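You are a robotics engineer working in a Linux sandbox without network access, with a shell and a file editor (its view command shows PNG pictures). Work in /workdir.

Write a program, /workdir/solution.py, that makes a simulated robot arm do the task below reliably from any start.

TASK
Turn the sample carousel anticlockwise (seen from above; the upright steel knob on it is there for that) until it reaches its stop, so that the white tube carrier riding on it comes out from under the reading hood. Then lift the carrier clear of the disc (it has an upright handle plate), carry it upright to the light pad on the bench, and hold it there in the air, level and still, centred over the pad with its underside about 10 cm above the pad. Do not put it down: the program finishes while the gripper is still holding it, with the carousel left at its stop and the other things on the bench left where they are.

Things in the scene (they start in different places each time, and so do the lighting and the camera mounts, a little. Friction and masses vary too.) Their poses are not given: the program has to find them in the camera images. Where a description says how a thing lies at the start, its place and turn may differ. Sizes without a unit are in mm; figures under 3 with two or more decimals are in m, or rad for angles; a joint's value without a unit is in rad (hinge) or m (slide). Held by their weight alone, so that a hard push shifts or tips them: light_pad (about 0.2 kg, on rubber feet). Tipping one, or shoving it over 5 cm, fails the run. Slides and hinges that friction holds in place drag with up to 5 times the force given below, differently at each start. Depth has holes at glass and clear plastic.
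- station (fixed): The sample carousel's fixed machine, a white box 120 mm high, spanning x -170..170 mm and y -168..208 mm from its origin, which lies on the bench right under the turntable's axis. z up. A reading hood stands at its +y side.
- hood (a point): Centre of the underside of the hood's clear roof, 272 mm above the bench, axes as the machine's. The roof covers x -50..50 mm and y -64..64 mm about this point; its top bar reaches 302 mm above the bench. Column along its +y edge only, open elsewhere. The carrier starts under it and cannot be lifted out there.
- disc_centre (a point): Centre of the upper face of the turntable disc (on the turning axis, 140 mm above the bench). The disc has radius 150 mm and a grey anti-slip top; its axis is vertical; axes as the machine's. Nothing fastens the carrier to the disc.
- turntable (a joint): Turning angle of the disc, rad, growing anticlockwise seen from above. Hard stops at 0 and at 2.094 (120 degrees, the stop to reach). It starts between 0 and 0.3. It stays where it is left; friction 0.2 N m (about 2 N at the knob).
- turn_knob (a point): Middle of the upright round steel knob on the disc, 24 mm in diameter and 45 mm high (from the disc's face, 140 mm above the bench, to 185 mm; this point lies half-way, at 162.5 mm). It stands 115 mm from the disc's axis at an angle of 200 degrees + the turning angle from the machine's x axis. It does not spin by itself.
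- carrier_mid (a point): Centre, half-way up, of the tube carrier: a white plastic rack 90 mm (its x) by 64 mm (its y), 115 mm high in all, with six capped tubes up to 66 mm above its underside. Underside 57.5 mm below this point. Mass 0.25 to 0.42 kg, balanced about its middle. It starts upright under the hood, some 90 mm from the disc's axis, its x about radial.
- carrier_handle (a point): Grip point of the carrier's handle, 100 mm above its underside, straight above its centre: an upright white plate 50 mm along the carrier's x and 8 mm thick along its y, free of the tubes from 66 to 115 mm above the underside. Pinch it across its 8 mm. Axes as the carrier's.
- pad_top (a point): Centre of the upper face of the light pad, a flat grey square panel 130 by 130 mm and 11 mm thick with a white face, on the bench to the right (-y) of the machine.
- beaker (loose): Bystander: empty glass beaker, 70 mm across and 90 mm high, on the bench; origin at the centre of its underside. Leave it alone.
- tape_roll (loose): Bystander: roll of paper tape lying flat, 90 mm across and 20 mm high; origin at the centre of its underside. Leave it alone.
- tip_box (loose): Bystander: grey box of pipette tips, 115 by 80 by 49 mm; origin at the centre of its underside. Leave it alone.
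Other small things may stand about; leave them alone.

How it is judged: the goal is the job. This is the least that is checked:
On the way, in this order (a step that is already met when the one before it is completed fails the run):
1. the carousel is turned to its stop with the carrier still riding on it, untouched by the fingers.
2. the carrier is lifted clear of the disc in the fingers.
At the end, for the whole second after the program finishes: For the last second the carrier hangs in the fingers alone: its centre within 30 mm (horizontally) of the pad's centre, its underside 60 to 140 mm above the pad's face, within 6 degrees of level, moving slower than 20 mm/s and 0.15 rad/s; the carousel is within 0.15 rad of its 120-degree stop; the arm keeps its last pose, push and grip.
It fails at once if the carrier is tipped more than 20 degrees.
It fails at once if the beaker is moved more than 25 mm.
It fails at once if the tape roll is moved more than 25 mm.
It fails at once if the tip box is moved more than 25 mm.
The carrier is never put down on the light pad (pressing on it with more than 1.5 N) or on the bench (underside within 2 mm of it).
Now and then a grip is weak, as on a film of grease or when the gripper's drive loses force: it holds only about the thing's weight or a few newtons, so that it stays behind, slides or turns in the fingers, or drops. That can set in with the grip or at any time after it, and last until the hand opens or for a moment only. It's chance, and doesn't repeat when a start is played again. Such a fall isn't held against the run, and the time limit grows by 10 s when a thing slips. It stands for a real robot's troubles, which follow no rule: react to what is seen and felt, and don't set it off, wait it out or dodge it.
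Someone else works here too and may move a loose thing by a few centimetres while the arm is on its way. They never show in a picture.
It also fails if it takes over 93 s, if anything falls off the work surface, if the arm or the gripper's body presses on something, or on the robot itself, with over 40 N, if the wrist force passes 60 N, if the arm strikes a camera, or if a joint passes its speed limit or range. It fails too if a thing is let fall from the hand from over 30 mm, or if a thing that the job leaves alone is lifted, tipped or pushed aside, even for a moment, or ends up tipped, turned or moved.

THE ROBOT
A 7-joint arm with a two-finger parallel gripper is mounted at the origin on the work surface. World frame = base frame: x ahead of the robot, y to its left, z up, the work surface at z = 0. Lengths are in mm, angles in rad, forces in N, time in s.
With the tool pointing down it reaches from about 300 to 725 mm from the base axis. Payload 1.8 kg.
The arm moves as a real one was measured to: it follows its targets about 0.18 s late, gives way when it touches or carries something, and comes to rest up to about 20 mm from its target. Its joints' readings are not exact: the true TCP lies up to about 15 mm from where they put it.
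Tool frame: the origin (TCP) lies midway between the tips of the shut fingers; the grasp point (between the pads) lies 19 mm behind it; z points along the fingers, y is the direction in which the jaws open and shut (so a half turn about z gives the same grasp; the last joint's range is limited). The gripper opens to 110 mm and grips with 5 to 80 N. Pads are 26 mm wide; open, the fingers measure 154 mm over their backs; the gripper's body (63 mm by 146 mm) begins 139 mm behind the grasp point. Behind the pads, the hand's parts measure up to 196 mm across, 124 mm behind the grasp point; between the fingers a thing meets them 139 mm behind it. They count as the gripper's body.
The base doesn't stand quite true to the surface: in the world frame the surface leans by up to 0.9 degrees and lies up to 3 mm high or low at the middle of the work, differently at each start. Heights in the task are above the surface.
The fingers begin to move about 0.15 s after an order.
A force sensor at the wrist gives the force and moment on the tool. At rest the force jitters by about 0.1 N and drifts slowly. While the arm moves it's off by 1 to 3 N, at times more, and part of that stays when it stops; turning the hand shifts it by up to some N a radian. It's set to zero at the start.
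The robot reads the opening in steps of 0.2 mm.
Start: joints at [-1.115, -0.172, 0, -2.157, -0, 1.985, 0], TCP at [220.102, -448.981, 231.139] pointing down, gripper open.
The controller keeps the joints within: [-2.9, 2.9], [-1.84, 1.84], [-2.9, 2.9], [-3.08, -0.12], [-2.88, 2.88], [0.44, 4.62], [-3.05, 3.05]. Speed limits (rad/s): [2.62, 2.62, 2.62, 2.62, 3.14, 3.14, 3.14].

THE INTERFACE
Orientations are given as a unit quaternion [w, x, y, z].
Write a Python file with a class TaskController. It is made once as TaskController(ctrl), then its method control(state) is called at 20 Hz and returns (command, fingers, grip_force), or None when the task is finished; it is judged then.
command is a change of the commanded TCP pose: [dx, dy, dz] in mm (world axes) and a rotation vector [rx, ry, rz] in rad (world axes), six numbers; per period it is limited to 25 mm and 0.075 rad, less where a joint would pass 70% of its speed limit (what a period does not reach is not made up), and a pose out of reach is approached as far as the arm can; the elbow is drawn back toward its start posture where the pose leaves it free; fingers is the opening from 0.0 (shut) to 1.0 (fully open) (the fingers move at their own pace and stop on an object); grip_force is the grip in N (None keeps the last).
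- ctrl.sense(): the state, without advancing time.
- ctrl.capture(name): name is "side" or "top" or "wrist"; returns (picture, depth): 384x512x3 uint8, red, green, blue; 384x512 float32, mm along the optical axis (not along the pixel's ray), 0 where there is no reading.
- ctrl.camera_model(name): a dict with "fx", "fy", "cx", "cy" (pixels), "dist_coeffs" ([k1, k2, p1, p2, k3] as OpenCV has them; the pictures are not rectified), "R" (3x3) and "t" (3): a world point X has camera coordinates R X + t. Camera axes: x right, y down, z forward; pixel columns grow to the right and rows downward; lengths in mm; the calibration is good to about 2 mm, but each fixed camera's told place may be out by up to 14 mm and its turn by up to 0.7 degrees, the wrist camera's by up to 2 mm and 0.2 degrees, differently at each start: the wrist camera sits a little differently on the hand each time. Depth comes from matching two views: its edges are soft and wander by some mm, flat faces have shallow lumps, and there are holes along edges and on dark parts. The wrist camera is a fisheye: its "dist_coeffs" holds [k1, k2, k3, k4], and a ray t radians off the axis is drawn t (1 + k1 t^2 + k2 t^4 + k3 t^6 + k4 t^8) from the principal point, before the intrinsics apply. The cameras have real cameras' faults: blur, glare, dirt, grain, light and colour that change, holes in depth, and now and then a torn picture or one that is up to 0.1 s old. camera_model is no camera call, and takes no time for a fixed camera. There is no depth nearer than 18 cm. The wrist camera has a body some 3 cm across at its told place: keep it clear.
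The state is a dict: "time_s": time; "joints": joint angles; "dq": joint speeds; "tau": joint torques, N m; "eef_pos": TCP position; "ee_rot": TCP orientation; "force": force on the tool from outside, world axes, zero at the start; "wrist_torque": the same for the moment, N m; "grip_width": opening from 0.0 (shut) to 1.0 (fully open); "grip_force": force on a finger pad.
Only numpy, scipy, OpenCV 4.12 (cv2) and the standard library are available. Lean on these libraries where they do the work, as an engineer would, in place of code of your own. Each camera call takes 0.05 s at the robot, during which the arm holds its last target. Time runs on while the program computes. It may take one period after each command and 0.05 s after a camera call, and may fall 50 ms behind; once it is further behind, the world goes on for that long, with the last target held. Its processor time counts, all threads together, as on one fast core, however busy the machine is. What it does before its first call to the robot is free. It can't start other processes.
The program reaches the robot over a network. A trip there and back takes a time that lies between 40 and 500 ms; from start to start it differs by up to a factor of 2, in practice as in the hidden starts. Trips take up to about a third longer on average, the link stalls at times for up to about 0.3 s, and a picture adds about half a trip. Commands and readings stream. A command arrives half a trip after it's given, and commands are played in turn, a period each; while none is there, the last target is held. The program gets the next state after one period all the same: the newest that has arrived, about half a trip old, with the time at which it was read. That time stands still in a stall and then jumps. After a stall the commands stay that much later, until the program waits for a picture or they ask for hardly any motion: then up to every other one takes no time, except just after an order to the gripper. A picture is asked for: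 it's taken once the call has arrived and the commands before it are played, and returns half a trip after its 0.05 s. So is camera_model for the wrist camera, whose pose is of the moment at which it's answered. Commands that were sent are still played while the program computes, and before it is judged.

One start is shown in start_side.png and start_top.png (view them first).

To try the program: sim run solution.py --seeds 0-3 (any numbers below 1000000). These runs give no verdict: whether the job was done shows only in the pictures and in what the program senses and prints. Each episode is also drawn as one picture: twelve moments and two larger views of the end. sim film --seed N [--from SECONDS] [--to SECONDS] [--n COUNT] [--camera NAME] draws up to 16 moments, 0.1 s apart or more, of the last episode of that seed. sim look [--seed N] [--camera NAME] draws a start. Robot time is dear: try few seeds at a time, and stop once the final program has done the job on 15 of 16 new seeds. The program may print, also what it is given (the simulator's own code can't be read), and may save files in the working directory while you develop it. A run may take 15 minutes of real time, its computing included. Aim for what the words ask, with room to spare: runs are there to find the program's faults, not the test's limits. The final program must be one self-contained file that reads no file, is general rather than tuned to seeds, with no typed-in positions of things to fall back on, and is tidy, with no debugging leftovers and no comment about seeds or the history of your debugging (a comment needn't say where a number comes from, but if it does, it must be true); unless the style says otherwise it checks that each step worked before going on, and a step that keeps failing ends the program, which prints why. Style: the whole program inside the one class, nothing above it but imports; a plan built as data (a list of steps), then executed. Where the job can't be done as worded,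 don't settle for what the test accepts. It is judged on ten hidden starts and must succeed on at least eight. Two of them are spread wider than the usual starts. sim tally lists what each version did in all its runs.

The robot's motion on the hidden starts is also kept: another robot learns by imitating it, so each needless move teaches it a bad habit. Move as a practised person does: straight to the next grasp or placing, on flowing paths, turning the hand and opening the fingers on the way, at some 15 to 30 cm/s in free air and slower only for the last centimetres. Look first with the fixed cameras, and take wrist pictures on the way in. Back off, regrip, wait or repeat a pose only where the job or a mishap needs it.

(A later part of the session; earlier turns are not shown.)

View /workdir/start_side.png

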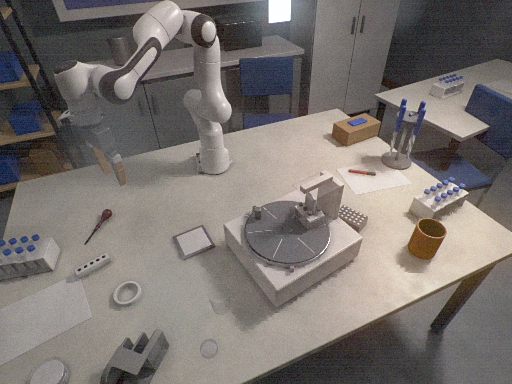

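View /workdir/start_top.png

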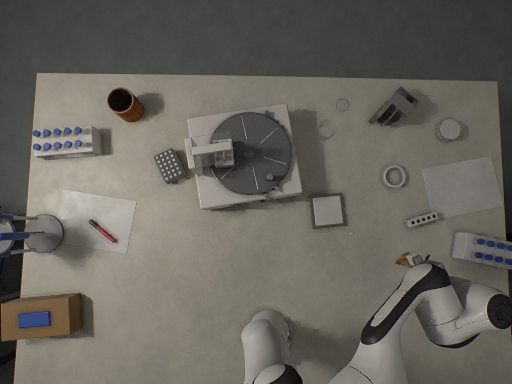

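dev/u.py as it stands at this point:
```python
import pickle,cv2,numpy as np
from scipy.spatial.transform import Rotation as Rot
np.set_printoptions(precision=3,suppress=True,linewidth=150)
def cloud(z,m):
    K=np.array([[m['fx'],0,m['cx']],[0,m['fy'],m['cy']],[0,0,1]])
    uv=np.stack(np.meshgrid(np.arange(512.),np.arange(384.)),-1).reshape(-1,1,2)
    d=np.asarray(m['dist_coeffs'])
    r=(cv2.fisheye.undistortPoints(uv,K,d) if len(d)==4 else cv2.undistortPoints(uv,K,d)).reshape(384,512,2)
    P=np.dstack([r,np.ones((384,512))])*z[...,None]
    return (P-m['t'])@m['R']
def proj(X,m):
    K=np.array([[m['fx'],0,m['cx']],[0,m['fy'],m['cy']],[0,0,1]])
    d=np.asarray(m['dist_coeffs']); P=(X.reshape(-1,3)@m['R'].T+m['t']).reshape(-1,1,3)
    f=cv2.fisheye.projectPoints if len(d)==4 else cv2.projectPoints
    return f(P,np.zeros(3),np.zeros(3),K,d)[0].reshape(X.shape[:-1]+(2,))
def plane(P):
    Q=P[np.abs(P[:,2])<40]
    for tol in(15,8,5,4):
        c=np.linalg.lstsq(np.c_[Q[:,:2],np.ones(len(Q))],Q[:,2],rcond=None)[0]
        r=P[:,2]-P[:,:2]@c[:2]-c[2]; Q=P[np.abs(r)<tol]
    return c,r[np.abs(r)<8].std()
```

```bash
cd /workdir; ls . dev; cat > solution.py <<'E'
from types import SimpleNamespace

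import cv2
import numpy as np
from scipy import interpolate, ndimage, optimize, special
from scipy.spatial.transform import Rotation


class TaskController:
    """Turns the carousel to its stop, then holds the tube carrier over the light pad.

    Units are mm, rad, N and s. A pose is [x, y, z, lean about x, lean about y, heading of
    the tool's x] with the tool pointing down. Heights are above the bench. Each step of
    the plan is a generator of commands that returns None, or the reason why it failed.
    """

    # The scene.
    BOX_TOP, DISC_TOP, KNOB_TOP, HOOD_TOP, PAD_TOP = 120, 140, 185, 302, 11
    DISC_RADIUS, KNOB_ORBIT, CARRIER_ORBIT = 150, 115, 90
    KNOB_WIDTH, HANDLE_WIDTH, CARRIER_HEIGHT = 24, 8, 115
    KNOB_AT_STOP = np.radians(320)

    # The robot.
    PERIOD, ARM_LAG, FULL_OPENING = 0.05, 0.25, 110

    # Choices.
    FREE_SPEED, CARRY_SPEED, TURN_SPEED, NEAR_SPEED = 280, 220, 140, 110
    ACCELERATION, SPIN_RATE = 550, 1.25
    OPENING, KNOB_GRIP, HANDLE_GRIP = 60, 40, 50
    KNOB_BITE, HANDLE_BITE = 35, 36     # how far the fingertips reach below the top
    CARRY_HEIGHT, HOLD_GAP = 205, 100   # the carrier's underside: over bench, over pad
    BUMP_FORCE, JAM_FORCE = 12, 35
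    TRIES = 4

    def __init__(self, ctrl):
        self.ctrl = ctrl
        self.plan = [
            # name, action, the step to go back to if it fails
            ("survey", self._survey, "survey"),
            ("reach knob", self._reach_knob, "reach knob"),
            ("grip knob", self._grip_knob, "reach knob"),
            ("turn to stop", self._turn_to_stop, "reach knob"),
            ("reach handle", self._reach_handle, "reach handle"),
            ("grip handle", self._grip_handle, "reach handle"),
            ("carry to pad", self._carry_to_pad, "reach handle"),
            ("hold over pad", self._hold_over_pad, "reach handle"),
        ]
        self.rays = {}
        self.opening, self.grip = self.FULL_OPENING, self.KNOB_GRIP
        self.commands = self._execute()

    def control(self, state):
        self.state = state
        return next(self.commands, None)

    def _execute(self):
        self._calibrate()
        names = [name for name, _, _ in self.plan]
        failures = dict.fromkeys(names, 0)
        index = 0
        while index < len(self.plan):
            name, action, fallback = self.plan[index]
            trouble = yield from action()
            if trouble is None:
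                index += 1
                continue
            failures[name] += 1
            if failures[name] == self.TRIES:
                print(f"Giving up, '{name}' failed {self.TRIES} times: {trouble}.")
                return
            print(f"'{name}' failed: {trouble}. Going on from '{fallback}'.")
            index = names.index(fallback)
        print("Done: the carousel is at its stop and the carrier is held over the pad.")

    def _calibrate(self):
        """Notes the start pose, the link's round trip and the camera's seat on the hand."""
        asked = self.ctrl.sense()["time_s"]
        model = self.ctrl.camera_model("wrist")
        self.state = self.ctrl.sense()
        self.delay = self.ARM_LAG + np.clip(self.state["time_s"] - asked, 0.05, 0.65)
        self.wrist_model = dict(model, R=model["R"] @ self._tool_axes(),
                                t=model["t"] + model["R"] @ self.state["eef_pos"])
        self.target = self._pose()
        self.sent = self.target.copy()
        self.trim = np.zeros(6)
        self.history = [self.target]

    # ------------------------------------------------------------------ steps

    def _survey(self):
        yield self._command()
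        view = self._look("top")
        x, y = view.points[..., 0], view.points[..., 1]
        self._level(view, (x > 100) & (x < 900) & (abs(y) < 600), 0)
        station = self._find_station(view)
        if station is None:
            return "the carousel is not to be seen"
        self.centre, self.heading = station
        self.knob_angle = self._find_knob(view)
        if self.knob_angle is None:
            return "the knob is not to be seen"
        self.pad = self._find_pad(view, self.centre - [100, 450], 420)
        if self.pad is None:
            return "the light pad is not to be seen"
        self.carrier_angle = np.pi / 2 + self.KNOB_AT_STOP - self.knob_angle
        self.bench = np.zeros(3)
        self.handle = None

    def _reach_knob(self):
        hover = self._knob_pose(self.knob_angle, self.KNOB_TOP + 45)
        yield from self._release()
        yield from self._move([self._at_z(self.target, hover[2]), hover], self.FREE_SPEED)
        view = yield from self._look_from_hand()
        self._level(view, self._near(view, self.centre, self.DISC_RADIUS - 30), self.DISC_TOP)
        centre = self._find_disc(view)
        if centre is None:
            return "the wrist camera does not see the disc"
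        self.centre, self.bench = centre, view.bench
        angle = self._find_knob(view)
        if angle is None:
            return "the wrist camera does not see the knob"
        self.knob_angle = angle

    def _grip_knob(self):
        grasp = self._knob_pose(self.knob_angle, self.KNOB_TOP - self.KNOB_BITE)
        return (yield from self._grasp(grasp, self.KNOB_WIDTH, self.KNOB_GRIP))

    def _turn_to_stop(self):
        height = self.KNOB_TOP - self.KNOB_BITE
        angle = self.KNOB_AT_STOP + 0.06
        arc = [self._knob_pose(a, height) for a in np.linspace(self.knob_angle, angle, 30)[1:]]
        yield from self._move(arc, self.TURN_SPEED)
        yield from self._wait(1)
        for _ in range(2):
            angle += 0.05
            yield from self._move([self._knob_pose(angle, height)], self.NEAR_SPEED)
            yield from self._wait(1)
            if np.linalg.norm(self.state["force"]) > 18:
                break

    def _reach_handle(self):
        if self.handle is None:
            self.handle = self._disc_pose(self.carrier_angle, self.CARRIER_ORBIT,
                                          self.DISC_TOP + self.CARRIER_HEIGHT, -np.pi)
        hover = self._shifted(self.handle, -15, 0, 40)
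        yield from self._release()
        yield from self._move([self._at_z(self.target, hover[2]), hover], self.FREE_SPEED)
        view = yield from self._look_from_hand()
        self._level(view, self._near(view, self.centre, self.DISC_RADIUS - 15), self.DISC_TOP)
        handle = self._find_handle(view)
        if handle is None:
            return "no upright carrier is to be seen"
        self.handle, self.bench = handle, view.bench

    def _grip_handle(self):
        grasp = self._shifted(self.handle, 0, 0, -self.HANDLE_BITE)
        return (yield from self._grasp(grasp, self.HANDLE_WIDTH, self.HANDLE_GRIP))

    def _carry_to_pad(self):
        self._look("wrist")
        way = self.pad[:2] - self.target[:2]
        heading = np.arctan2(way[1], way[0]) + np.pi / 3
        height = self.CARRY_HEIGHT + self.CARRIER_HEIGHT - self.HANDLE_BITE
        lookout = self._shifted(self._upright(self.pad[:2], height, heading), -35, 60, 0)
        raised = self._at_z(self.target, lookout[2])
        yield from self._move([raised, raised + 0.2 * (lookout - raised), lookout], self.CARRY_SPEED)
        view = yield from self._look_from_hand()
        self._level(view, self._near(view, self.pad[:2], 300), 0)
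        self.bench = view.bench
        self.pad = self._find_pad(view, self.pad[:2], 200)

    def _hold_over_pad(self):
        height = self.PAD_TOP + self.HOLD_GAP + self.CARRIER_HEIGHT - self.HANDLE_BITE
        hold = self._upright(self.pad[:2], height, self.target[5])
        yield from self._move([self._at_z(hold, self.target[2]), hold], self.CARRY_SPEED, trim=True)
        view = yield from self._look_from_hand()
        self._level(view, self._near(view, self.pad[:2], 300), 0)
        self._find_pad(view, self.pad[:2], 160)

    # ------------------------------------------------------------------ poses

    def _tool_axes(self):
        return Rotation.from_quat(np.roll(self.state["ee_rot"], -1)).as_matrix()

    def _pose(self):
        """The tool's pose as the joints report it."""
        axes = self._tool_axes()
        return np.r_[self.state["eef_pos"], axes[1, 2], -axes[0, 2],
                     np.arctan2(axes[1, 0], axes[0, 0])]

    def _upright(self, xy, height, heading):
        """The pose at a height over the bench with the tool square to the bench."""
        return np.r_[xy, self.bench @ [*xy, 1] + height, self.bench[1], -self.bench[0], heading]

    def _disc_pose(self, angle, radius, height, twist):
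        """The pose over the disc at an angle from the machine's x, twisted from radial."""
        bearing = self.heading + angle
        return self._upright(self.centre + radius * self._axes(bearing)[0], height,
                             bearing + twist)

    def _knob_pose(self, angle, height):
        return self._disc_pose(angle, self.KNOB_ORBIT, height, -1.5 * np.pi)

    def _shifted(self, pose, ahead, left, up):
        return pose + np.r_[[ahead, left] @ self._axes(pose[5]), up, 0, 0, 0]

    def _on_machine(self, xy):
        return (xy - self.centre) @ self._axes(self.heading).T

    def _polar(self, xy):
        """Distance from the disc's axis, and angle (0..2 pi) from the machine's x."""
        x, y = np.moveaxis(self._on_machine(xy), -1, 0)
        return np.hypot(x, y), np.arctan2(y, x) % (2 * np.pi)

    @staticmethod
    def _at_z(pose, z):
        return np.r_[pose[:2], z, pose[3:]]

    @staticmethod
    def _axes(angle):
        return np.array([[np.cos(angle), np.sin(angle)], [-np.sin(angle), np.cos(angle)]])

    @staticmethod
    def _attitude(pose):
        return Rotation.from_rotvec([pose[3], pose[4], 0]) * Rotation.from_euler("z", pose[5])

    # ----------------------------------------------------------------- motion

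    def _command(self):
        """One period's command, which takes the arm to the target plus its trim."""
        pose = self.target + self.trim
        turn = (self._attitude(pose) * self._attitude(self.sent).inv()).as_rotvec()
        change = np.r_[pose[:3] - self.sent[:3], turn]
        self.sent = pose
        self.history.append(self.target)
        return change, self.opening / self.FULL_OPENING, self.grip

    def _periods(self, seconds):
        return int(np.ceil(seconds / self.PERIOD))

    def _wait(self, seconds):
        for _ in range(self._periods(seconds)):
            yield self._command()

    def _update_trim(self):
        """Integrates the part of the position error that the arm's lag cannot explain."""
        recent = np.array(self.history[-self._periods(self.delay + 0.1):])[:, :3]
        position = self.state["eef_pos"]
        error = np.clip(position, recent.min(0), recent.max(0)) - position
        self.trim[:3] += np.clip(error, -8, 8) * 0.7 * self.PERIOD / self.delay

    def _trajectory(self, waypoints, speed):
        """A pose for each period, on a smooth path that rounds off the inner waypoints."""
        corners = np.array([self.target, *waypoints])
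        degree = min(2, len(corners) - 1)
        knots = np.pad(np.linspace(0, 1, len(corners) - degree + 1), degree, "edge")
        path = interpolate.BSpline(knots, corners, degree)(np.linspace(0, 1, 200))
        steps = np.diff(path, axis=0)
        lengths = 1e-6 + np.maximum(np.linalg.norm(steps[:, :3], axis=1),
                                    np.linalg.norm(steps[:, 3:], axis=1) * speed / self.SPIN_RATE)
        done = np.r_[0, np.cumsum(lengths)]
        room = np.minimum(done, 0.6 * (done[-1] - done))
        speeds = np.minimum(speed, np.sqrt(2 * self.ACCELERATION * room))
        times = np.r_[0, np.cumsum(2 * lengths / (speeds[1:] + speeds[:-1]))]
        ticks = np.arange(-1, self._periods(times[-1]) + 3) * self.PERIOD
        poses = interpolate.interp1d(times, path, axis=0)(np.clip(ticks, 0, times[-1]))
        return ndimage.uniform_filter1d(poses, 5, axis=0, mode="nearest")

    def _move(self, waypoints, speed, guard=lambda: None, trim=False):
        """Follows a path; stops early, and returns the reason, if the guard gives one."""
        for pose in self._trajectory(waypoints, speed):
            if trouble := guard():
                return trouble
            if trim:
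                self._update_trim()
            self.target = pose
            yield self._command()

    def _width(self):
        return self.state["grip_width"] * self.FULL_OPENING

    def _release(self):
        gripping = self.opening == 0
        self.opening = self.OPENING
        if gripping:
            yield from self._wait(0.15)

    def _grasp(self, pose, width, force):
        """Comes down on a thing of a known width and pinches it."""
        unloaded = self.state["force"]

        def bumped():
            if np.linalg.norm(self.state["force"] - unloaded) > self.BUMP_FORCE:
                return "the fingers bumped into something"

        above = self._at_z(pose, self.target[2] - 15)
        path = [above, (above + pose) / 2, pose]
        if trouble := (yield from self._move(path, self.NEAR_SPEED, bumped, trim=True)):
            return trouble
        for _ in range(self._periods(3 * self.delay)):
            if trouble := bumped():
                return trouble
            error = self.state["eef_pos"] - pose[:3]
            if np.linalg.norm(error[:2]) < 2.5 and abs(error[2]) < 5:
                break
            self._update_trim()
            yield self._command()
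        self.opening, self.grip = 0, force
        widths = []
        for _ in range(self._periods(self.delay + 1.5)):
            yield self._command()
            widths.append(self._width())
            if len(widths) > 2 and widths[-1] < width + 4 and np.ptp(widths[-3:]) < 0.7:
                break
        if abs(self._width() - width) > 4:
            return f"the fingers shut to {self._width():.0f} mm instead of {width} mm"

    # ----------------------------------------------------------------- vision

    def _look_from_hand(self):
        yield from self._wait(self.ARM_LAG)
        return self._look("wrist")

    def _look(self, name):
        """Takes a picture, and places each of its pixels in the world."""
        picture, depth = self.ctrl.capture(name)
        self.state = self.ctrl.sense()
        if name == "wrist":
            rotation = self.wrist_model["R"] @ self._tool_axes().T
            model = dict(self.wrist_model, R=rotation,
                         t=self.wrist_model["t"] - rotation @ self.state["eef_pos"])
        else:
            model = self.ctrl.camera_model(name)
        lens = cv2.fisheye if name == "wrist" else cv2
        matrix = np.array([[model["fx"], 0, model["cx"]], [0, model["fy"], model["cy"]], [0, 0, 1]])
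        distortion = np.asarray(model["dist_coeffs"], float)
        if name not in self.rays:
            pixels = np.dstack(np.indices(depth.shape, float)[::-1]).reshape(-1, 1, 2)
            flat = lens.undistortPoints(pixels, matrix, distortion).reshape(*depth.shape, 2)
            self.rays[name] = np.dstack([flat, np.ones(depth.shape)])
        rays = self.rays[name] @ model["R"]
        eye = -model["t"] @ model["R"]
        valid = (depth > 0) & (abs(self.rays[name][..., 0]) < 2) & (abs(self.rays[name][..., 1]) < 2)

        def project(points):
            seen = (points.reshape(-1, 3) - eye) @ model["R"].T
            pixels = lens.projectPoints(seen[:, None], np.zeros(3), np.zeros(3), matrix, distortion)
            return pixels[0].reshape(*points.shape[:-1], 2).astype(np.float32)

        return SimpleNamespace(picture=picture, points=eye + rays * depth[..., None], valid=valid,
                               eye=eye, rays=rays, project=project)

    @staticmethod
    def _near(view, xy, radius):
        return (view.points[..., 0] - xy[0]) ** 2 + (view.points[..., 1] - xy[1]) ** 2 < radius ** 2

    @staticmethod
    def _level(view, region, height):
        """Gives a view its bench plane and heights, from a flat face of known height."""
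        points = view.points[view.valid & region & (abs(view.points[..., 2] - height) < 35)][::3]
        view.bench = np.zeros(3)
        if len(points) > 100:
            design, z = np.c_[points[:, :2], np.ones(len(points))], points[:, 2] - height
            view.bench[2] = np.median(z)
            for tolerance in (12, 7, 5, 4):
                flat = abs(z - design @ view.bench) < tolerance
                view.bench = np.linalg.lstsq(design[flat], z[flat], rcond=None)[0]
        view.height = view.points @ np.r_[-view.bench[:2], 1] - view.bench[2]

    @staticmethod
    def _rays_at(view, mask, height):
        """Where the rays of some pixels cross a height; sharper at edges than their depth."""
        normal = np.r_[-view.bench[:2], 1]
        rays = view.rays[mask]
        reach = (height + view.bench[2] - view.eye @ normal) / (rays @ normal)
        return view.eye[:2] + rays[:, :2] * reach[:, None]

    @staticmethod
    def _largest(mask):
        labels, count = ndimage.label(mask, np.ones((3, 3)))
        return labels == 1 + np.argmax(np.bincount(labels.ravel())[1:]) if count else mask

    @staticmethod
    def _inside_box(local):
        """How far inside the machine's outline points lie, given in the machine's axes."""
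        return np.minimum(170 - abs(local[..., 0]), 188 - abs(local[..., 1] - 20))

    def _find_station(self, view):
        """The disc's centre and the machine's heading, from the outlines of box and disc."""
        top = self._largest(ndimage.binary_opening(
            view.valid & (view.height > self.BOX_TOP - 12) & (view.height < self.DISC_TOP + 10),
            iterations=2))
        disc = ndimage.binary_opening(top & (view.height > self.DISC_TOP - 9), iterations=3)
        if disc.sum() < 500:
            return None
        centre = np.array(cv2.minEnclosingCircle(view.points[disc][:, :2].astype(np.float32))[0])
        hood = view.valid & self._near(view, centre, 220) & (abs(view.height - self.HOOD_TOP) < 15)
        if hood.sum() < 30:
            return None
        towards = view.points[hood][:, :2].mean(0) - centre
        around = view.valid & self._near(view, centre, 300) & (view.height < self.DISC_TOP + 10)
        xy, height = view.points[around][::2, :2], view.height[around][::2]
        on_box = height > self.BOX_TOP - 30
        on_disc = np.interp(height, [self.BOX_TOP, self.DISC_TOP], [0, 1])

        def misfit(guess):
            local = (xy - guess[:2]) @ self._axes(guess[2]).T
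            return np.r_[special.expit(self._inside_box(local) / 3) - on_box,
                         special.expit((self.DISC_RADIUS - np.hypot(*local.T)) / 3) - on_disc]

        fit = optimize.least_squares(misfit, [*centre, np.arctan2(-towards[0], towards[1])],
                                     x_scale=[1, 1, 0.005], ftol=1e-4)
        return (fit.x[:2], fit.x[2]) if fit.fun.std() < 0.13 else None

    def _find_disc(self, view):
        """The disc's centre, from the step at its rim."""
        middle = (self.BOX_TOP + self.DISC_TOP) / 2
        rim = (view.valid & (abs(view.height - middle) < 16)
               & self._near(view, self.centre, self.DISC_RADIUS + 45)
               & ~self._near(view, self.centre, self.DISC_RADIUS - 45))
        if rim.sum() < 1000:
            return None
        xy = self._rays_at(view, rim, self.DISC_TOP)[::2]
        on_disc = np.interp(view.height[rim][::2], [middle - 6, middle + 6], [0, 1])
        fit = optimize.least_squares(
            lambda centre: special.expit((self.DISC_RADIUS - np.hypot(*(xy - centre).T)) / 2) - on_disc,
            self.centre, ftol=1e-4)
        return fit.x if fit.fun.std() < 0.17 else None

    def _find_knob(self, view):
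        """The knob's angle from the machine's x."""
        tall = view.valid & (abs(view.height - self.KNOB_TOP) < 20)
        tall &= self._near(view, self.centre, self.DISC_RADIUS)
        xy = view.points[tall][:, :2]
        radius, angle = self._polar(xy)
        on_track = ((abs(radius - self.KNOB_ORBIT) < 20) & (angle > np.radians(185))
                    & (angle < self.KNOB_AT_STOP + 0.25))
        if on_track.sum() < 10:
            return None
        # The carrier follows the knob round, so the knob is the foremost thing on its track.
        knob = on_track & (abs(angle - np.sort(angle[on_track])[-8]) < 0.3)
        radius, angle = self._polar(xy[knob].mean(0))
        return angle if abs(radius - self.KNOB_ORBIT) < 10 else None

    def _find_handle(self, view):
        """The pose of the middle of the handle's top edge."""
        tall = view.valid & self._near(view, self.handle[:2], 75) & (view.height > 235) & (view.height < 265)
        xy = view.points[tall][:, :2]
        if len(xy) < 20:
            return None
        along = np.linalg.svd(xy - xy.mean(0), full_matrices=False)[2][0]
        turn = (np.arctan2(along[1], along[0]) - self.handle[5] + np.pi / 2) % np.pi - np.pi / 2
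        self.bench = view.bench
        return self._upright(xy.mean(0), 255, self.handle[5] + turn)

    def _find_pad(self, view, around, reach):
        """The pad's centre, by matching its dark rim in a plan view of the bench."""
        cell = 2.5
        count = int(reach / cell / 2)
        coarse = (np.arange(count) - (count - 1) / 2) * 4 * cell
        xy = np.dstack(np.meshgrid(coarse, coarse)) + around
        pixels = view.project(np.dstack([xy, xy @ view.bench[:2] + view.bench[2] + self.PAD_TOP]))
        grey = cv2.cvtColor(view.picture, cv2.COLOR_RGB2GRAY).astype(np.float32)
        plan = cv2.remap(grey, cv2.resize(pixels, None, fx=4, fy=4), None, cv2.INTER_LINEAR)
        plan = np.log(cv2.GaussianBlur(plan, (0, 0), 0.8) + 5)
        lines = np.minimum(cv2.morphologyEx(plan, cv2.MORPH_BLACKHAT, np.ones((11, 11))) / 0.3, 1)
        half = 42
        grid = np.dstack(np.meshgrid(*[np.arange(-half, half + 1) * cell] * 2))
        matches = []
        for angle in np.radians(np.arange(0, 90, 4.5)):
            ring = abs(abs(grid @ self._axes(angle).T).max(-1) - 59)
            rim, beside = ring < 5, (ring > 9) & (ring < 18)
            template = (rim / rim.sum() - beside / beside.sum()).astype(np.float32)
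            _, score, _, corner = cv2.minMaxLoc(cv2.matchTemplate(lines, template, cv2.TM_CCORR))
            matches.append((score, corner))
        score, corner = max(matches)
        centre = around + (np.add(corner, half) - (4 * count - 1) / 2) * cell
        return centre if score > 0.45 else None
E
cat > dev/wrap.py <<'E'

import pickle as _pk, sys as _sys
np.set_printoptions(precision=3,suppress=True,linewidth=170)
_Base=TaskController
class _Ctl:
    def __init__(s,c): s.c=c;s.pics=[]
    def sense(s): return s.c.sense()
    def camera_model(s,n): return s.c.camera_model(n)
    def capture(s,n):
        o=s.c.capture(n); k={a:getattr(s.o,a) for a in('centre','heading','handle','pad','bench','wrist_model','knob_angle','target','bite') if hasattr(s.o,a)}
        s.pics.append((n,o,s.c.sense(),None if n=='wrist' else s.c.camera_model(n),s.o.step,k)); return o
class TaskController(_Base):
    def __init__(s,c):
        w=_Ctl(c);w.o=s;s.log=[];s.step=''
        _Base.__init__(s,w)
        def st(n,f):
            def g():
                s.step=n;s.marks.append('%s %.1f'%(n,s.state['time_s']));return f()
            return g
        s.marks=[];s.plan=[(n,st(n,f),b) for n,f,b in s.plan]
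        def fd(n,f):
            def g(*a,**k):
                o=f(*a,**k);print(' ',n,o);return o
            return g
        for n in dir(s):
            if n.startswith('_find'): setattr(s,n,fd(n,getattr(s,n)))
    def control(s,st):
        o=None
        try:
            o=_Base.control(s,st)
            s.log.append((st,s.target.copy(),s.sent.copy(),s.step,s.opening))
            if o is not None: o=_fault(s,o)
            return o
        finally:
            if o is None:
                s.step='end';s.ctrl.capture('side')
                name='/workdir/data/r%d.pkl'%int(abs(s.ctrl.camera_model('top')['t'][0])*1000)
                print(' | '.join(s.marks),'delay %.2f'%s.delay,'end',st['eef_pos'],st['force'],st['grip_force']);print('LOG',name)
                _pk.dump((s.log,s.ctrl.pics),open(name,'wb'))
def _fault(s,o): return o
E
cat > dev/run.sh <<'E'
#!/bin/bash
cd /workdir; cat solution.py dev/wrap.py $2 > dev/logged.py
sim run dev/logged.py --seeds $1 | tee /tmp/o
awk '/^seed [0-9]+:/{s=$2;gsub(":","",s)} /LOG/{print "mv " $2 " data/run" s ".pkl"}' /tmp/o | sh
E
cat > dev/tr.py <<'E'
from u import *
import sys
log,pics=pickle.load(open(f'data/run{sys.argv[1]}.pkl','rb'))
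t0,t1,k=map(float,sys.argv[2:5]);K=pics[-1][5]
for st,tg,sent,step,op in log[::int(k)]:
  if t0<=st['time_s']<=t1:
    R=Rot.from_quat(st['ee_rot'],scalar_first=True).as_matrix()
    def pol(p): d=p[:2]-K['centre'];return '%.1f/%.1f'%(np.hypot(*d),np.degrees((np.arctan2(d[1],d[0])-K['heading'])%(2*np.pi)))
    print('%.2f'%st['time_s'],step[:9],'z%.0f'%tg[2],'e',(st['eef_pos']-tg[:3]).round(1),'tr',(sent-tg)[:3].round(1),*((pol(sent),pol(st['eef_pos'])) if 'turn' in step else ()),'Ft',(R.T@st['force']).round(1),'w',op,round(st['grip_width']*110,1),round(st['grip_force'],1))
E
cat > dev/pics.py <<'E'
from u import *
import sys
sys.path.insert(0,'.')
from solution import TaskController
_r={}
def load(seed):
    log,pics=pickle.load(open(f'data/run{seed}.pkl','rb'))
    for n,o,st,m,step,k in pics:
        class C:
            capture=staticmethod(lambda n:o);sense=staticmethod(lambda:st);camera_model=staticmethod(lambda n:m)
        T=TaskController(C);T.rays=_r;T.__dict__.update(k);yield n,step,T,T._look(n)
if __name__=='__main__':
  rows=[]
  for seed in sys.argv[1:]:
    for n,step,T,v in load(seed):
        if n!='wrist' or 'knob' in step: continue
        L=(v.points-T.state['eef_pos'])@T._tool_axes();z0=30 if 'reach' in step else -45
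        col=cv2.applyColorMap(np.clip(255-(L[...,2]-z0)/130*255,0,255).astype('u1'),cv2.COLORMAP_TURBO);col[~v.valid]=0
        f=lambda a:cv2.resize(a[130:258,170:330],None,fx=3,fy=3,interpolation=cv2.INTER_NEAREST)
        rows.append(np.hstack([v.picture[...,::-1],f(v.picture[...,::-1]),f(col)]))
  cv2.imwrite('pics/w.png',np.vstack(rows))
E
chmod +x dev/run.sh; dev/run.sh 0-0; python3 dev/tr.py 0 3 30 3; python3 dev/pics.py 0
```

View /workdir/pics/w.png

```text
.:
data
dev
pics
start_side.png
start_top.png

dev:
dump.py
p.py
probe.py
u.py
v.py
v2.py
v3.py
seed 0: ran (23.03 s, 0.09 s of it while the program computed)
  peaks (forces smoothed over 0.04 s; joint_speed as a share of its limit): {'wrist_N': 5.1, 'joint_speed': 0.45}
  printed:
      _find_station (array([602.688,  16.454]), np.float64(-0.6783111616716135))
      _find_knob 3.741279715826908
      _find_pad [ 568.938 -367.296]
      _find_disc [598.358   5.96 ]
      _find_knob 3.7909492800575544
      _find_handle [518.618  42.804 264.416  -0.011  -0.017  -1.944]
      _find_pad [ 565.188 -391.046]
      _find_pad [ 563.938 -389.796]
    Done: the carousel is at its stop and the carrier is held over the pad.
    survey 0.0 | reach knob 0.2 | grip knob 3.6 | turn to stop 5.3 | reach handle 11.3 | grip handle 13.8 | carry to pad 16.5 | hold over pad 19.7 delay 0.30 end [ 572.727 -389.89   199.418] [-0.534  0.197 -2.712] 49.99608845766488
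    LOG /workdir/data/r28927.pkl
seed 0 drawn, picture: /workdir/pics/film_15_0.png
1 run
3.13 reach kno z230 e [-14.1  -6.3  -2.7] tr [0. 0. 0.] Ft [-0.4 -0.4  0.2] w 60 60.0 0.0
3.28 reach kno z230 e [-10.6  -0.6  -3.2] tr [0. 0. 0.] Ft [-0.2 -0.4  0.1] w 60 60.0 0.0
3.43 grip knob z230 e [-9.3  0.5 -3. ] tr [0.9 0.  0.3] Ft [-0.1 -0.2  0. ] w 60 60.0 0.0
3.75 grip knob z227 e [-8.5  2.5  0. ] tr [3.7 0.  1.1] Ft [-0.  -0.2  0.3] w 60 60.0 0.0
3.90 grip knob z217 e [-5.9  9.5 10. ] tr [6.3 0.  1.1] Ft [ 0.2 -0.2  0.3] w 60 60.0 0.0
4.05 grip knob z202 e [-1.8 12.4 24.1] tr [7.7 0.  1.1] Ft [-0.2 -0.1 -0.2] w 60 60.0 0.0
4.20 grip knob z186 e [ 3.3  7.6 35.4] tr [7.7 0.  1.1] Ft [ 0.4 -0.9 -1.3] w 60 60.0 0.0
4.35 grip knob z171 e [ 5.5  2.4 36.4] tr [6.5 0.  1.1] Ft [ 0.8 -0.5  0.3] w 60 60.0 0.0
4.50 grip knob z162 e [ 5.1  1.1 27.6] tr [ 4.8 -0.1  1.1] Ft [ 0.1 -0.5  0.5] w 60 60.0 0.0
4.65 grip knob z159 e [ 3.6  1.6 14.1] tr [ 3.3 -0.6  1.1] Ft [-0.1 -0.8  0.8] w 60 60.0 0.0
4.80 grip knob z159 e [1.4 1.9 3.7] tr [ 2.7 -1.   1.1] Ft [ 0.1 -0.1  0.9] w 0 60.0 0.0
4.95 grip knob z159 e [-0.3  1.5  0.4] tr [ 2.7 -1.   1.1] Ft [-0.2 -0.2  0.3] w 0 60.0 0.0
5.10 grip knob z159 e [-0.4  1.1  0.5] tr [ 2.7 -1.   1.1] Ft [ 0.  -0.2  0.3] w 0 43.1 0.0
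5.25 grip knob z159 e [-0.2  1.   0.6] tr [ 2.7 -1.   1.1] Ft [ 0.3 -0.2  0.7] w 0 20.4 40.0
5.40 turn to s z159 e [-0.2  3.1  0.6] tr [ 2.7 -1.   1.1] 112.2/218.7 115.2/216.7 Ft [-0.3 -0.5  1.1] w 0 20.4 40.0
5.54 turn to s z159 e [-0.8 13.3  0.4] tr [ 2.7 -1.   1.1] 112.1/224.0 115.2/216.7 Ft [-0.3 -0.8  1.3] w 0 20.4 40.0
5.70 turn to s z160 e [-3.9 31.7  0.1] tr [ 2.7 -1.   1.1] 112.2/233.6 115.1/216.8 Ft [-2.1 -0.7  1.4] w 0 20.4 40.0
5.85 turn to s z160 e [-10.7  44.4  -0.3] tr [ 2.7 -1.   1.1] 112.5/244.3 115.1/220.3 Ft [-2.2 -0.5  1.5] w 0 20.4 40.0
5.99 turn to s z161 e [-19.7  46.4  -1. ] tr [ 2.7 -1.   1.1] 112.9/254.9 115.3/228.3 Ft [-3.1 -3.2  0.1] w 0 20.4 40.0
6.15 turn to s z161 e [-28.   42.   -1.6] tr [ 2.7 -1.   1.1] 113.4/265.5 115.5/238.8 Ft [-2.6 -2.5  0.4] w 0 20.4 40.1
6.30 turn to s z161 e [-35.7  37.1  -2.1] tr [ 2.7 -1.   1.1] 113.9/276.0 115.5/248.7 Ft [-1.5  0.3  0.3] w 0 20.4 40.1
6.45 turn to s z162 e [-42.2  30.3  -2.6] tr [ 2.7 -1.   1.1] 114.4/286.5 115.6/259.0 Ft [-2.6  0.  -0.4] w 0 20.4 40.1
6.60 turn to s z162 e [-47.6  22.4  -2.9] tr [ 2.7 -1.   1.1] 114.9/297.0 115.7/269.2 Ft [-2.   1.8  0.2] w 0 20.4 40.1
6.75 turn to s z163 e [-51.5  13.7  -3.3] tr [ 2.7 -1.   1.1] 115.5/307.3 115.9/279.2 Ft [-1.8  2.2 -0.2] w 0 20.4 40.1
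6.90 turn to s z163 e [-50.8   4.7  -3.5] tr [ 2.7 -1.   1.1] 116.1/316.3 116.0/289.5 Ft [-2.9  2.5 -1.4] w 0 20.4 40.0
7.05 turn to s z163 e [-42.7  -2.2  -3.6] tr [ 2.7 -1.   1.1] 116.5/322.0 116.1/299.5 Ft [-2.5  2.3 -0.8] w 0 20.4 40.0
7.20 turn to s z163 e [-29.1  -4.7  -3.5] tr [ 2.7 -1.   1.1] 116.7/324.3 116.1/308.5 Ft [-3.3  1.6 -0.8] w 0 20.4 40.0
7.35 turn to s z163 e [-16.3  -4.1  -3.5] tr [ 2.7 -1.   1.1] 116.7/324.6 116.1/315.1 Ft [-2.5  1.3 -1.7] w 0 20.4 40.0
7.50 turn to s z163 e [-9.6 -3.3 -3.4] tr [ 2.7 -1.   1.1] 116.7/324.6 116.2/318.5 Ft [-3.5  0.6 -1.1] w 0 20.4 40.0
7.65 turn to s z163 e [-7.6 -2.9 -3.4] tr [ 2.7 -1.   1.1] 116.7/324.6 116.2/319.5 Ft [-3.5  0.4 -0.6] w 0 20.4 40.0
7.79 turn to s z163 e [-7.2 -2.9 -3.4] tr [ 2.7 -1.   1.1] 116.7/324.6 116.2/319.6 Ft [-3.  -0.1 -0.1] w 0 20.4 40.0
7.95 turn to s z163 e [-7.2 -2.9 -3.4] tr [ 2.7 -1.   1.1] 116.7/324.6 116.2/319.6 Ft [-2.9 -0.  -0.2] w 0 20.4 40.0
8.09 turn to s z163 e [-7.2 -2.8 -3.4] tr [ 2.7 -1.   1.1] 116.7/324.6 116.2/319.7 Ft [-3.   0.1 -0.3] w 0 20.4 40.0
8.25 turn to s z163 e [-7.1 -2.8 -3.4] tr [ 2.7 -1.   1.1] 116.7/324.6 116.2/319.7 Ft [-3.1  0.5 -0.5] w 0 20.4 40.0
8.40 turn to s z163 e [-7.2 -2.9 -3.4] tr [ 2.7 -1.   1.1] 116.7/324.7 116.2/319.7 Ft [-3.2  0.6 -0.2] w 0 20.4 40.0
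8.55 turn to s z163 e [-9.7 -3.5 -3.4] tr [ 2.7 -1.   1.1] 116.7/325.9 116.2/319.7 Ft [-3.3  0.6 -0.2] w 0 20.4 40.0
8.70 turn to s z163 e [-12.   -4.2  -3.5] tr [ 2.7 -1.   1.1] 116.8/327.3 116.1/319.9 Ft [-3.2  0.9 -0.1] w 0 20.4 40.0
8.85 turn to s z163 e [-10.4  -3.9  -3.4] tr [ 2.7 -1.   1.1] 116.8/327.4 116.1/320.8 Ft [-3.5  0.6  0.3] w 0 20.4 40.0
9.00 turn to s z163 e [-8.1 -3.3 -3.4] tr [ 2.7 -1.   1.1] 116.8/327.4 116.1/322.0 Ft [-3.7  1.  -0.7] w 0 20.4 40.0
9.15 turn to s z163 e [-7.8 -3.3 -3.4] tr [ 2.7 -1.   1.1] 116.8/327.4 116.1/322.2 Ft [-4.   0.8 -0.4] w 0 20.4 40.0
9.30 turn to s z163 e [-7.8 -3.3 -3.4] tr [ 2.7 -1.   1.1] 116.8/327.4 116.1/322.2 Ft [-3.9  0.8 -0.3] w 0 20.4 40.0
9.45 turn to s z163 e [-7.8 -3.3 -3.4] tr [ 2.7 -1.   1.1] 116.8/327.4 116.1/322.1 Ft [-3.8  0.7 -0.4] w 0 20.4 40.0
9.60 turn to s z163 e [-7.8 -3.3 -3.4] tr [ 2.7 -1.   1.1] 116.8/327.4 116.1/322.1 Ft [-3.8  0.7 -0.5] w 0 20.4 40.0
9.75 turn to s z163 e [-7.8 -3.3 -3.4] tr [ 2.7 -1.   1.1] 116.8/327.4 116.1/322.1 Ft [-4.   0.8 -0.4] w 0 20.4 40.0
9.89 turn to s z163 e [-8.4 -3.5 -3.4] tr [ 2.7 -1.   1.1] 116.8/327.7 116.1/322.1 Ft [-4.   0.7 -0.4] w 0 20.4 40.0
10.05 turn to s z163 e [-11.4  -4.6  -3.4] tr [ 2.7 -1.   1.1] 116.9/329.3 116.1/322.1 Ft [-3.9  0.7 -0.3] w 0 20.4 40.0
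10.20 turn to s z163 e [-13.2  -5.1  -3.5] tr [ 2.7 -1.   1.1] 116.9/330.2 116.1/322.1 Ft [-4.4  0.6 -0.4] w 0 20.4 40.0
10.35 turn to s z163 e [-13.2  -5.1  -3.5] tr [ 2.7 -1.   1.1] 116.9/330.2 116.0/322.2 Ft [-5.3  0.8 -0.5] w 0 20.4 40.0
10.50 turn to s z163 e [-13.3  -5.   -3.5] tr [ 2.7 -1.   1.1] 116.9/330.2 116.0/322.1 Ft [-5.7  0.2 -1.1] w 0 20.4 40.0
10.65 turn to s z163 e [-13.3  -5.   -3.5] tr [ 2.7 -1.   1.1] 116.9/330.2 116.0/322.1 Ft [-5.7  0.2 -1. ] w 0 20.4 40.0
10.79 turn to s z163 e [-13.3  -5.   -3.5] tr [ 2.7 -1.   1.1] 116.9/330.2 116.0/322.1 Ft [-5.9  0.3 -0.9] w 0 20.4 40.0
10.95 turn to s z163 e [-13.3  -5.   -3.5] tr [ 2.7 -1.   1.1] 116.9/330.2 116.0/322.1 Ft [-5.7  0.2 -0.9] w 0 20.4 40.0
11.10 turn to s z163 e [-13.3  -5.   -3.5] tr [ 2.7 -1.   1.1] 116.9/330.2 116.0/322.1 Ft [-5.7  0.4 -1. ] w 0 20.4 40.0
11.25 turn to s z163 e [-13.3  -5.   -3.5] tr [ 2.7 -1.   1.1] 116.9/330.2 116.0/322.1 Ft [-5.7  0.2 -0.8] w 0 20.4 40.0
11.40 reach han z163 e [-13.3  -5.1  -3.5] tr [ 2.7 -1.   1.1] Ft [-5.8  0.2 -1.1] w 60 20.4 40.0
11.55 reach han z165 e [-13.3  -5.1  -5.5] tr [ 2.7 -1.   1.1] Ft [-5.5 -0.  -1. ] w 60 20.4 40.0
11.69 reach han z176 e [ -9.4  -3.6 -14.7] tr [ 2.7 -1.   1.1] Ft [-1.2  0.6 -0.6] w 60 53.0 0.0
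11.85 reach han z198 e [ -2.3  -3.5 -35. ] tr [ 2.7 -1.   1.1] Ft [-1.   0.1  0. ] w 60 59.7 0.0
12.00 reach han z230 e [ 10.5 -12.8 -61.5] tr [ 2.7 -1.   1.1] Ft [-0.7  0.5  1. ] w 60 60.0 0.0
12.15 reach han z261 e [ 29.8 -31.8 -79. ] tr [ 2.7 -1.   1.1] Ft [0.2 0.9 1.3] w 60 60.0 0.0
12.29 reach han z283 e [ 50.2 -53.6 -75.8] tr [ 2.7 -1.   1.1] Ft [-0.2  0.8  1.2] w 60 60.0 0.0
12.45 reach han z295 e [ 63.2 -65.  -51.2] tr [ 2.7 -1.   1.1] Ft [-2.4  0.3 -1.1] w 60 60.0 0.0
12.60 reach han z301 e [ 68.1 -63.3 -23.9] tr [ 2.7 -1.   1.1] Ft [ 0.4 -0.7 -2.1] w 60 60.0 0.0
12.75 reach han z303 e [ 62.9 -52.3  -6.9] tr [ 2.7 -1.   1.1] Ft [-1.9  0.6 -2. ] w 60 60.0 0.0
12.90 reach han z304 e [ 51.5 -39.4  -0.5] tr [ 2.7 -1.   1.1] Ft [-1.1 -0.4  0. ] w 60 60.0 0.0
13.05 reach han z304 e [ 37.8 -27.4   0.6] tr [ 2.7 -1.   1.1] Ft [-0.7  0.3 -0.4] w 60 60.0 0.0
13.20 reach han z304 e [ 24.4 -16.7   0.2] tr [ 2.7 -1.   1.1] Ft [-1.1 -0.2 -0.6] w 60 60.0 0.0
13.35 reach han z304 e [14.5 -9.5 -0.3] tr [ 2.7 -1.   1.1] Ft [-0.3 -0.2 -0.3] w 60 60.0 0.0
13.50 reach han z304 e [ 9.6 -7.  -0.8] tr [ 2.7 -1.   1.1] Ft [-0.9 -0.   0.1] w 60 60.0 0.0
13.84 grip hand z304 e [ 7.7 -6.8 -1.7] tr [0.9 0.5 1.5] Ft [-0.3  0.2  0.1] w 60 60.0 0.0
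13.99 grip hand z303 e [ 6.8 -6.3 -1. ] tr [-1.7  2.8  2.1] Ft [-0.4  0.3 -0.4] w 60 60.0 0.0
14.14 grip hand z302 e [ 4.5 -4.4  0.6] tr [-3.8  4.7  2.2] Ft [-0.3 -0.2  0.2] w 60 60.0 0.0
14.29 grip hand z300 e [ 1.  -2.1  2.5] tr [-4.8  5.7  2.2] Ft [-0.4 -0.3 -0.4] w 60 60.0 0.0
14.44 grip hand z297 e [-2.5 -0.7  3.9] tr [-4.9  6.2  2.2] Ft [-0.5 -0.2  0.8] w 60 60.0 0.0
14.59 grip hand z295 e [-5.8  0.6  4.9] tr [-4.8  6.3  2.2] Ft [-0.1 -0.4  0.1] w 60 60.0 0.0
14.74 grip hand z292 e [-8.5  2.2  6.3] tr [-4.   6.2  2.2] Ft [0.  0.3 0.1] w 60 60.0 0.0
14.89 grip hand z288 e [-10.1   2.8   8.3] tr [-2.6  5.7  2.2] Ft [0.3 0.5 0.3] w 60 60.0 0.0
15.04 grip hand z284 e [-11.1   2.2  11.5] tr [-0.7  5.4  1.9] Ft [-0.   0.8 -0.1] w 60 60.0 0.0
15.19 grip hand z273 e [-10.1   1.3  19. ] tr [1.3 5.3 1.5] Ft [-0.3 -0.9 -0.7] w 60 60.0 0.0
15.34 grip hand z257 e [-6.6  0.6 29.5] tr [2.7 5.3 1.3] Ft [0.4 0.3 0.3] w 60 60.0 0.0
15.49 grip hand z242 e [-2.4  0.6 34.4] tr [3.4 5.2 1.3] Ft [ 0.3 -0.2 -1.1] w 60 60.0 0.0
15.64 grip hand z232 e [ 0.5  1.  28.4] tr [3.4 5.  1.3] Ft [ 0.3 -1.5 -0. ] w 60 60.0 0.0
15.79 grip hand z229 e [ 1.4  1.1 15. ] tr [3.  4.6 1.3] Ft [-0.5 -1.2  0.5] w 60 60.0 0.0
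15.94 grip hand z228 e [0.9 1.2 3.6] tr [2.7 4.3 1.3] Ft [-0.3 -0.5  0.7] w 0 60.0 0.0
16.08 grip hand z228 e [ 0.1  0.9 -0.4] tr [2.7 4.3 1.3] Ft [ 0.1 -0.7  0.4] w 0 60.0 0.0
16.24 grip hand z228 e [ 0.2 -0.  -0.6] tr [2.7 4.3 1.3] Ft [ 0.1 -0.5 -0.2] w 0 43.1 0.0
16.39 grip hand z228 e [ 0.3 -0.5 -0.8] tr [2.7 4.3 1.3] Ft [ 0.8  0.7 -3.2] w 0 6.0 50.0
16.76 carry to  z229 e [ 0.3 -0.6 -1.5] tr [2.7 4.3 1.3] Ft [ 0.1 -0.3  0.7] w 0 6.0 50.0
16.91 carry to  z236 e [ 0.3 -0.4 -8.4] tr [2.7 4.3 1.3] Ft [ 0.1 -0.7  0.8] w 0 6.0 50.0
17.05 carry to  z254 e [  0.1   1.3 -26.7] tr [2.7 4.3 1.3] Ft [ 0.2 -0.8  1.3] w 0 6.0 50.0
17.21 carry to  z281 e [ -0.7  10.6 -52.8] tr [2.7 4.3 1.3] Ft [ 0.1 -0.2  4. ] w 0 6.0 50.0
17.36 carry to  z297 e [ -2.1  34.5 -60.3] tr [2.7 4.3 1.3] Ft [ 0.1 -0.   5. ] w 0 6.0 50.0
17.51 carry to  z299 e [ -4.6  60.5 -38.5] tr [2.7 4.3 1.3] Ft [-2.1  0.3  4.2] w 0 6.0 50.0
17.66 carry to  z299 e [ -5.2  73.4 -15.4] tr [2.7 4.3 1.3] Ft [-2.6  1.   1. ] w 0 6.0 50.0
17.81 carry to  z299 e [-6.  74.8 -7.4] tr [2.7 4.3 1.3] Ft [ 0.3 -0.7  2.1] w 0 6.0 50.0
17.96 carry to  z299 e [-9.9 73.7 -7.8] tr [2.7 4.3 1.3] Ft [-1.8  1.   1.7] w 0 6.0 50.0
18.11 carry to  z299 e [-11.8  73.9  -9.2] tr [2.7 4.3 1.3] Ft [-0.3  0.6  3.4] w 0 6.0 50.0
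18.26 carry to  z299 e [-11.6  74.3  -9.9] tr [2.7 4.3 1.3] Ft [0.  0.4 3.5] w 0 6.0 50.0
18.41 carry to  z299 e [-11.   73.4 -10. ] tr [2.7 4.3 1.3] Ft [-0.5  0.4  2. ] w 0 6.0 50.0
18.56 carry to  z299 e [-11.3  68.4  -9.8] tr [2.7 4.3 1.3] Ft [-1.4  1.1  1.2] w 0 6.0 50.0
18.71 carry to  z299 e [-11.4  57.1  -9.7] tr [2.7 4.3 1.3] Ft [-0.3 -0.5  2.6] w 0 6.0 50.0
18.86 carry to  z299 e [-10.1  42.3  -9.7] tr [2.7 4.3 1.3] Ft [-1.  -0.9  3.4] w 0 6.0 50.0
19.01 carry to  z299 e [ -7.9  26.2 -10.2] tr [2.7 4.3 1.3] Ft [0.1 1.4 3.8] w 0 6.0 50.0
19.16 carry to  z299 e [ -5.6  12.5 -10.7] tr [2.7 4.3 1.3] Ft [-0.7  1.2  2.7] w 0 6.0 50.0
19.31 carry to  z299 e [ -3.7   4.  -10.8] tr [2.7 4.3 1.3] Ft [-0.6  0.9  3.2] w 0 6.0 50.0
19.46 carry to  z299 e [ -2.1   1.6 -10.5] tr [2.7 4.3 1.3] Ft [-0.6  0.2  3. ] w 0 6.0 50.0
19.77 hold over z299 e [-0.5  5.6 -9.5] tr [2.9 3.2 4.1] Ft [-0.6 -0.   2.9] w 0 6.0 50.0
19.93 hold over z298 e [-1.1 16.  -8.4] tr [3.  1.9 6.9] Ft [-0.5 -0.   3. ] w 0 6.0 50.0
20.07 hold over z294 e [-2.7 35.6 -1.8] tr [3.3 1.1 9.1] Ft [-0.6 -0.8  3.5] w 0 6.0 50.0
20.23 hold over z280 e [-4.8 52.9 15.5] tr [3.8 1.1 9.1] Ft [-1.6 -0.7  2.9] w 0 6.0 50.0
20.38 hold over z256 e [-6.3 51.7 38.6] tr [4.7 1.1 9.1] Ft [-0.3 -0.8  2. ] w 0 6.0 50.0
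20.52 hold over z232 e [-7.4 34.1 51.2] tr [6.1 1.1 9.1] Ft [-0.1  1.5  1.7] w 0 6.0 50.0
20.68 hold over z215 e [-9.1 15.4 45.4] tr [8.6 1.1 9.1] Ft [0.4 0.6 3.5] w 0 6.0 50.0
20.82 hold over z204 e [-5.8  3.4 29. ] tr [10.9  1.1  9.1] Ft [-0.7  1.4  3.9] w 0 6.0 50.0
20.98 hold over z200 e [ 0.5  0.  12.7] tr [11.4  1.1  9.1] Ft [0.8 0.5 4.5] w 0 6.0 50.0
21.12 hold over z200 e [5.5 0.6 2.5] tr [10.7  1.1  9.1] Ft [ 0.  -0.5  3.5] w 0 6.0 50.0
21.27 hold over z200 e [ 7.3  1.3 -0.2] tr [10.7  1.1  9.1] Ft [-0.3 -0.5  3.2] w 0 6.0 50.0
```

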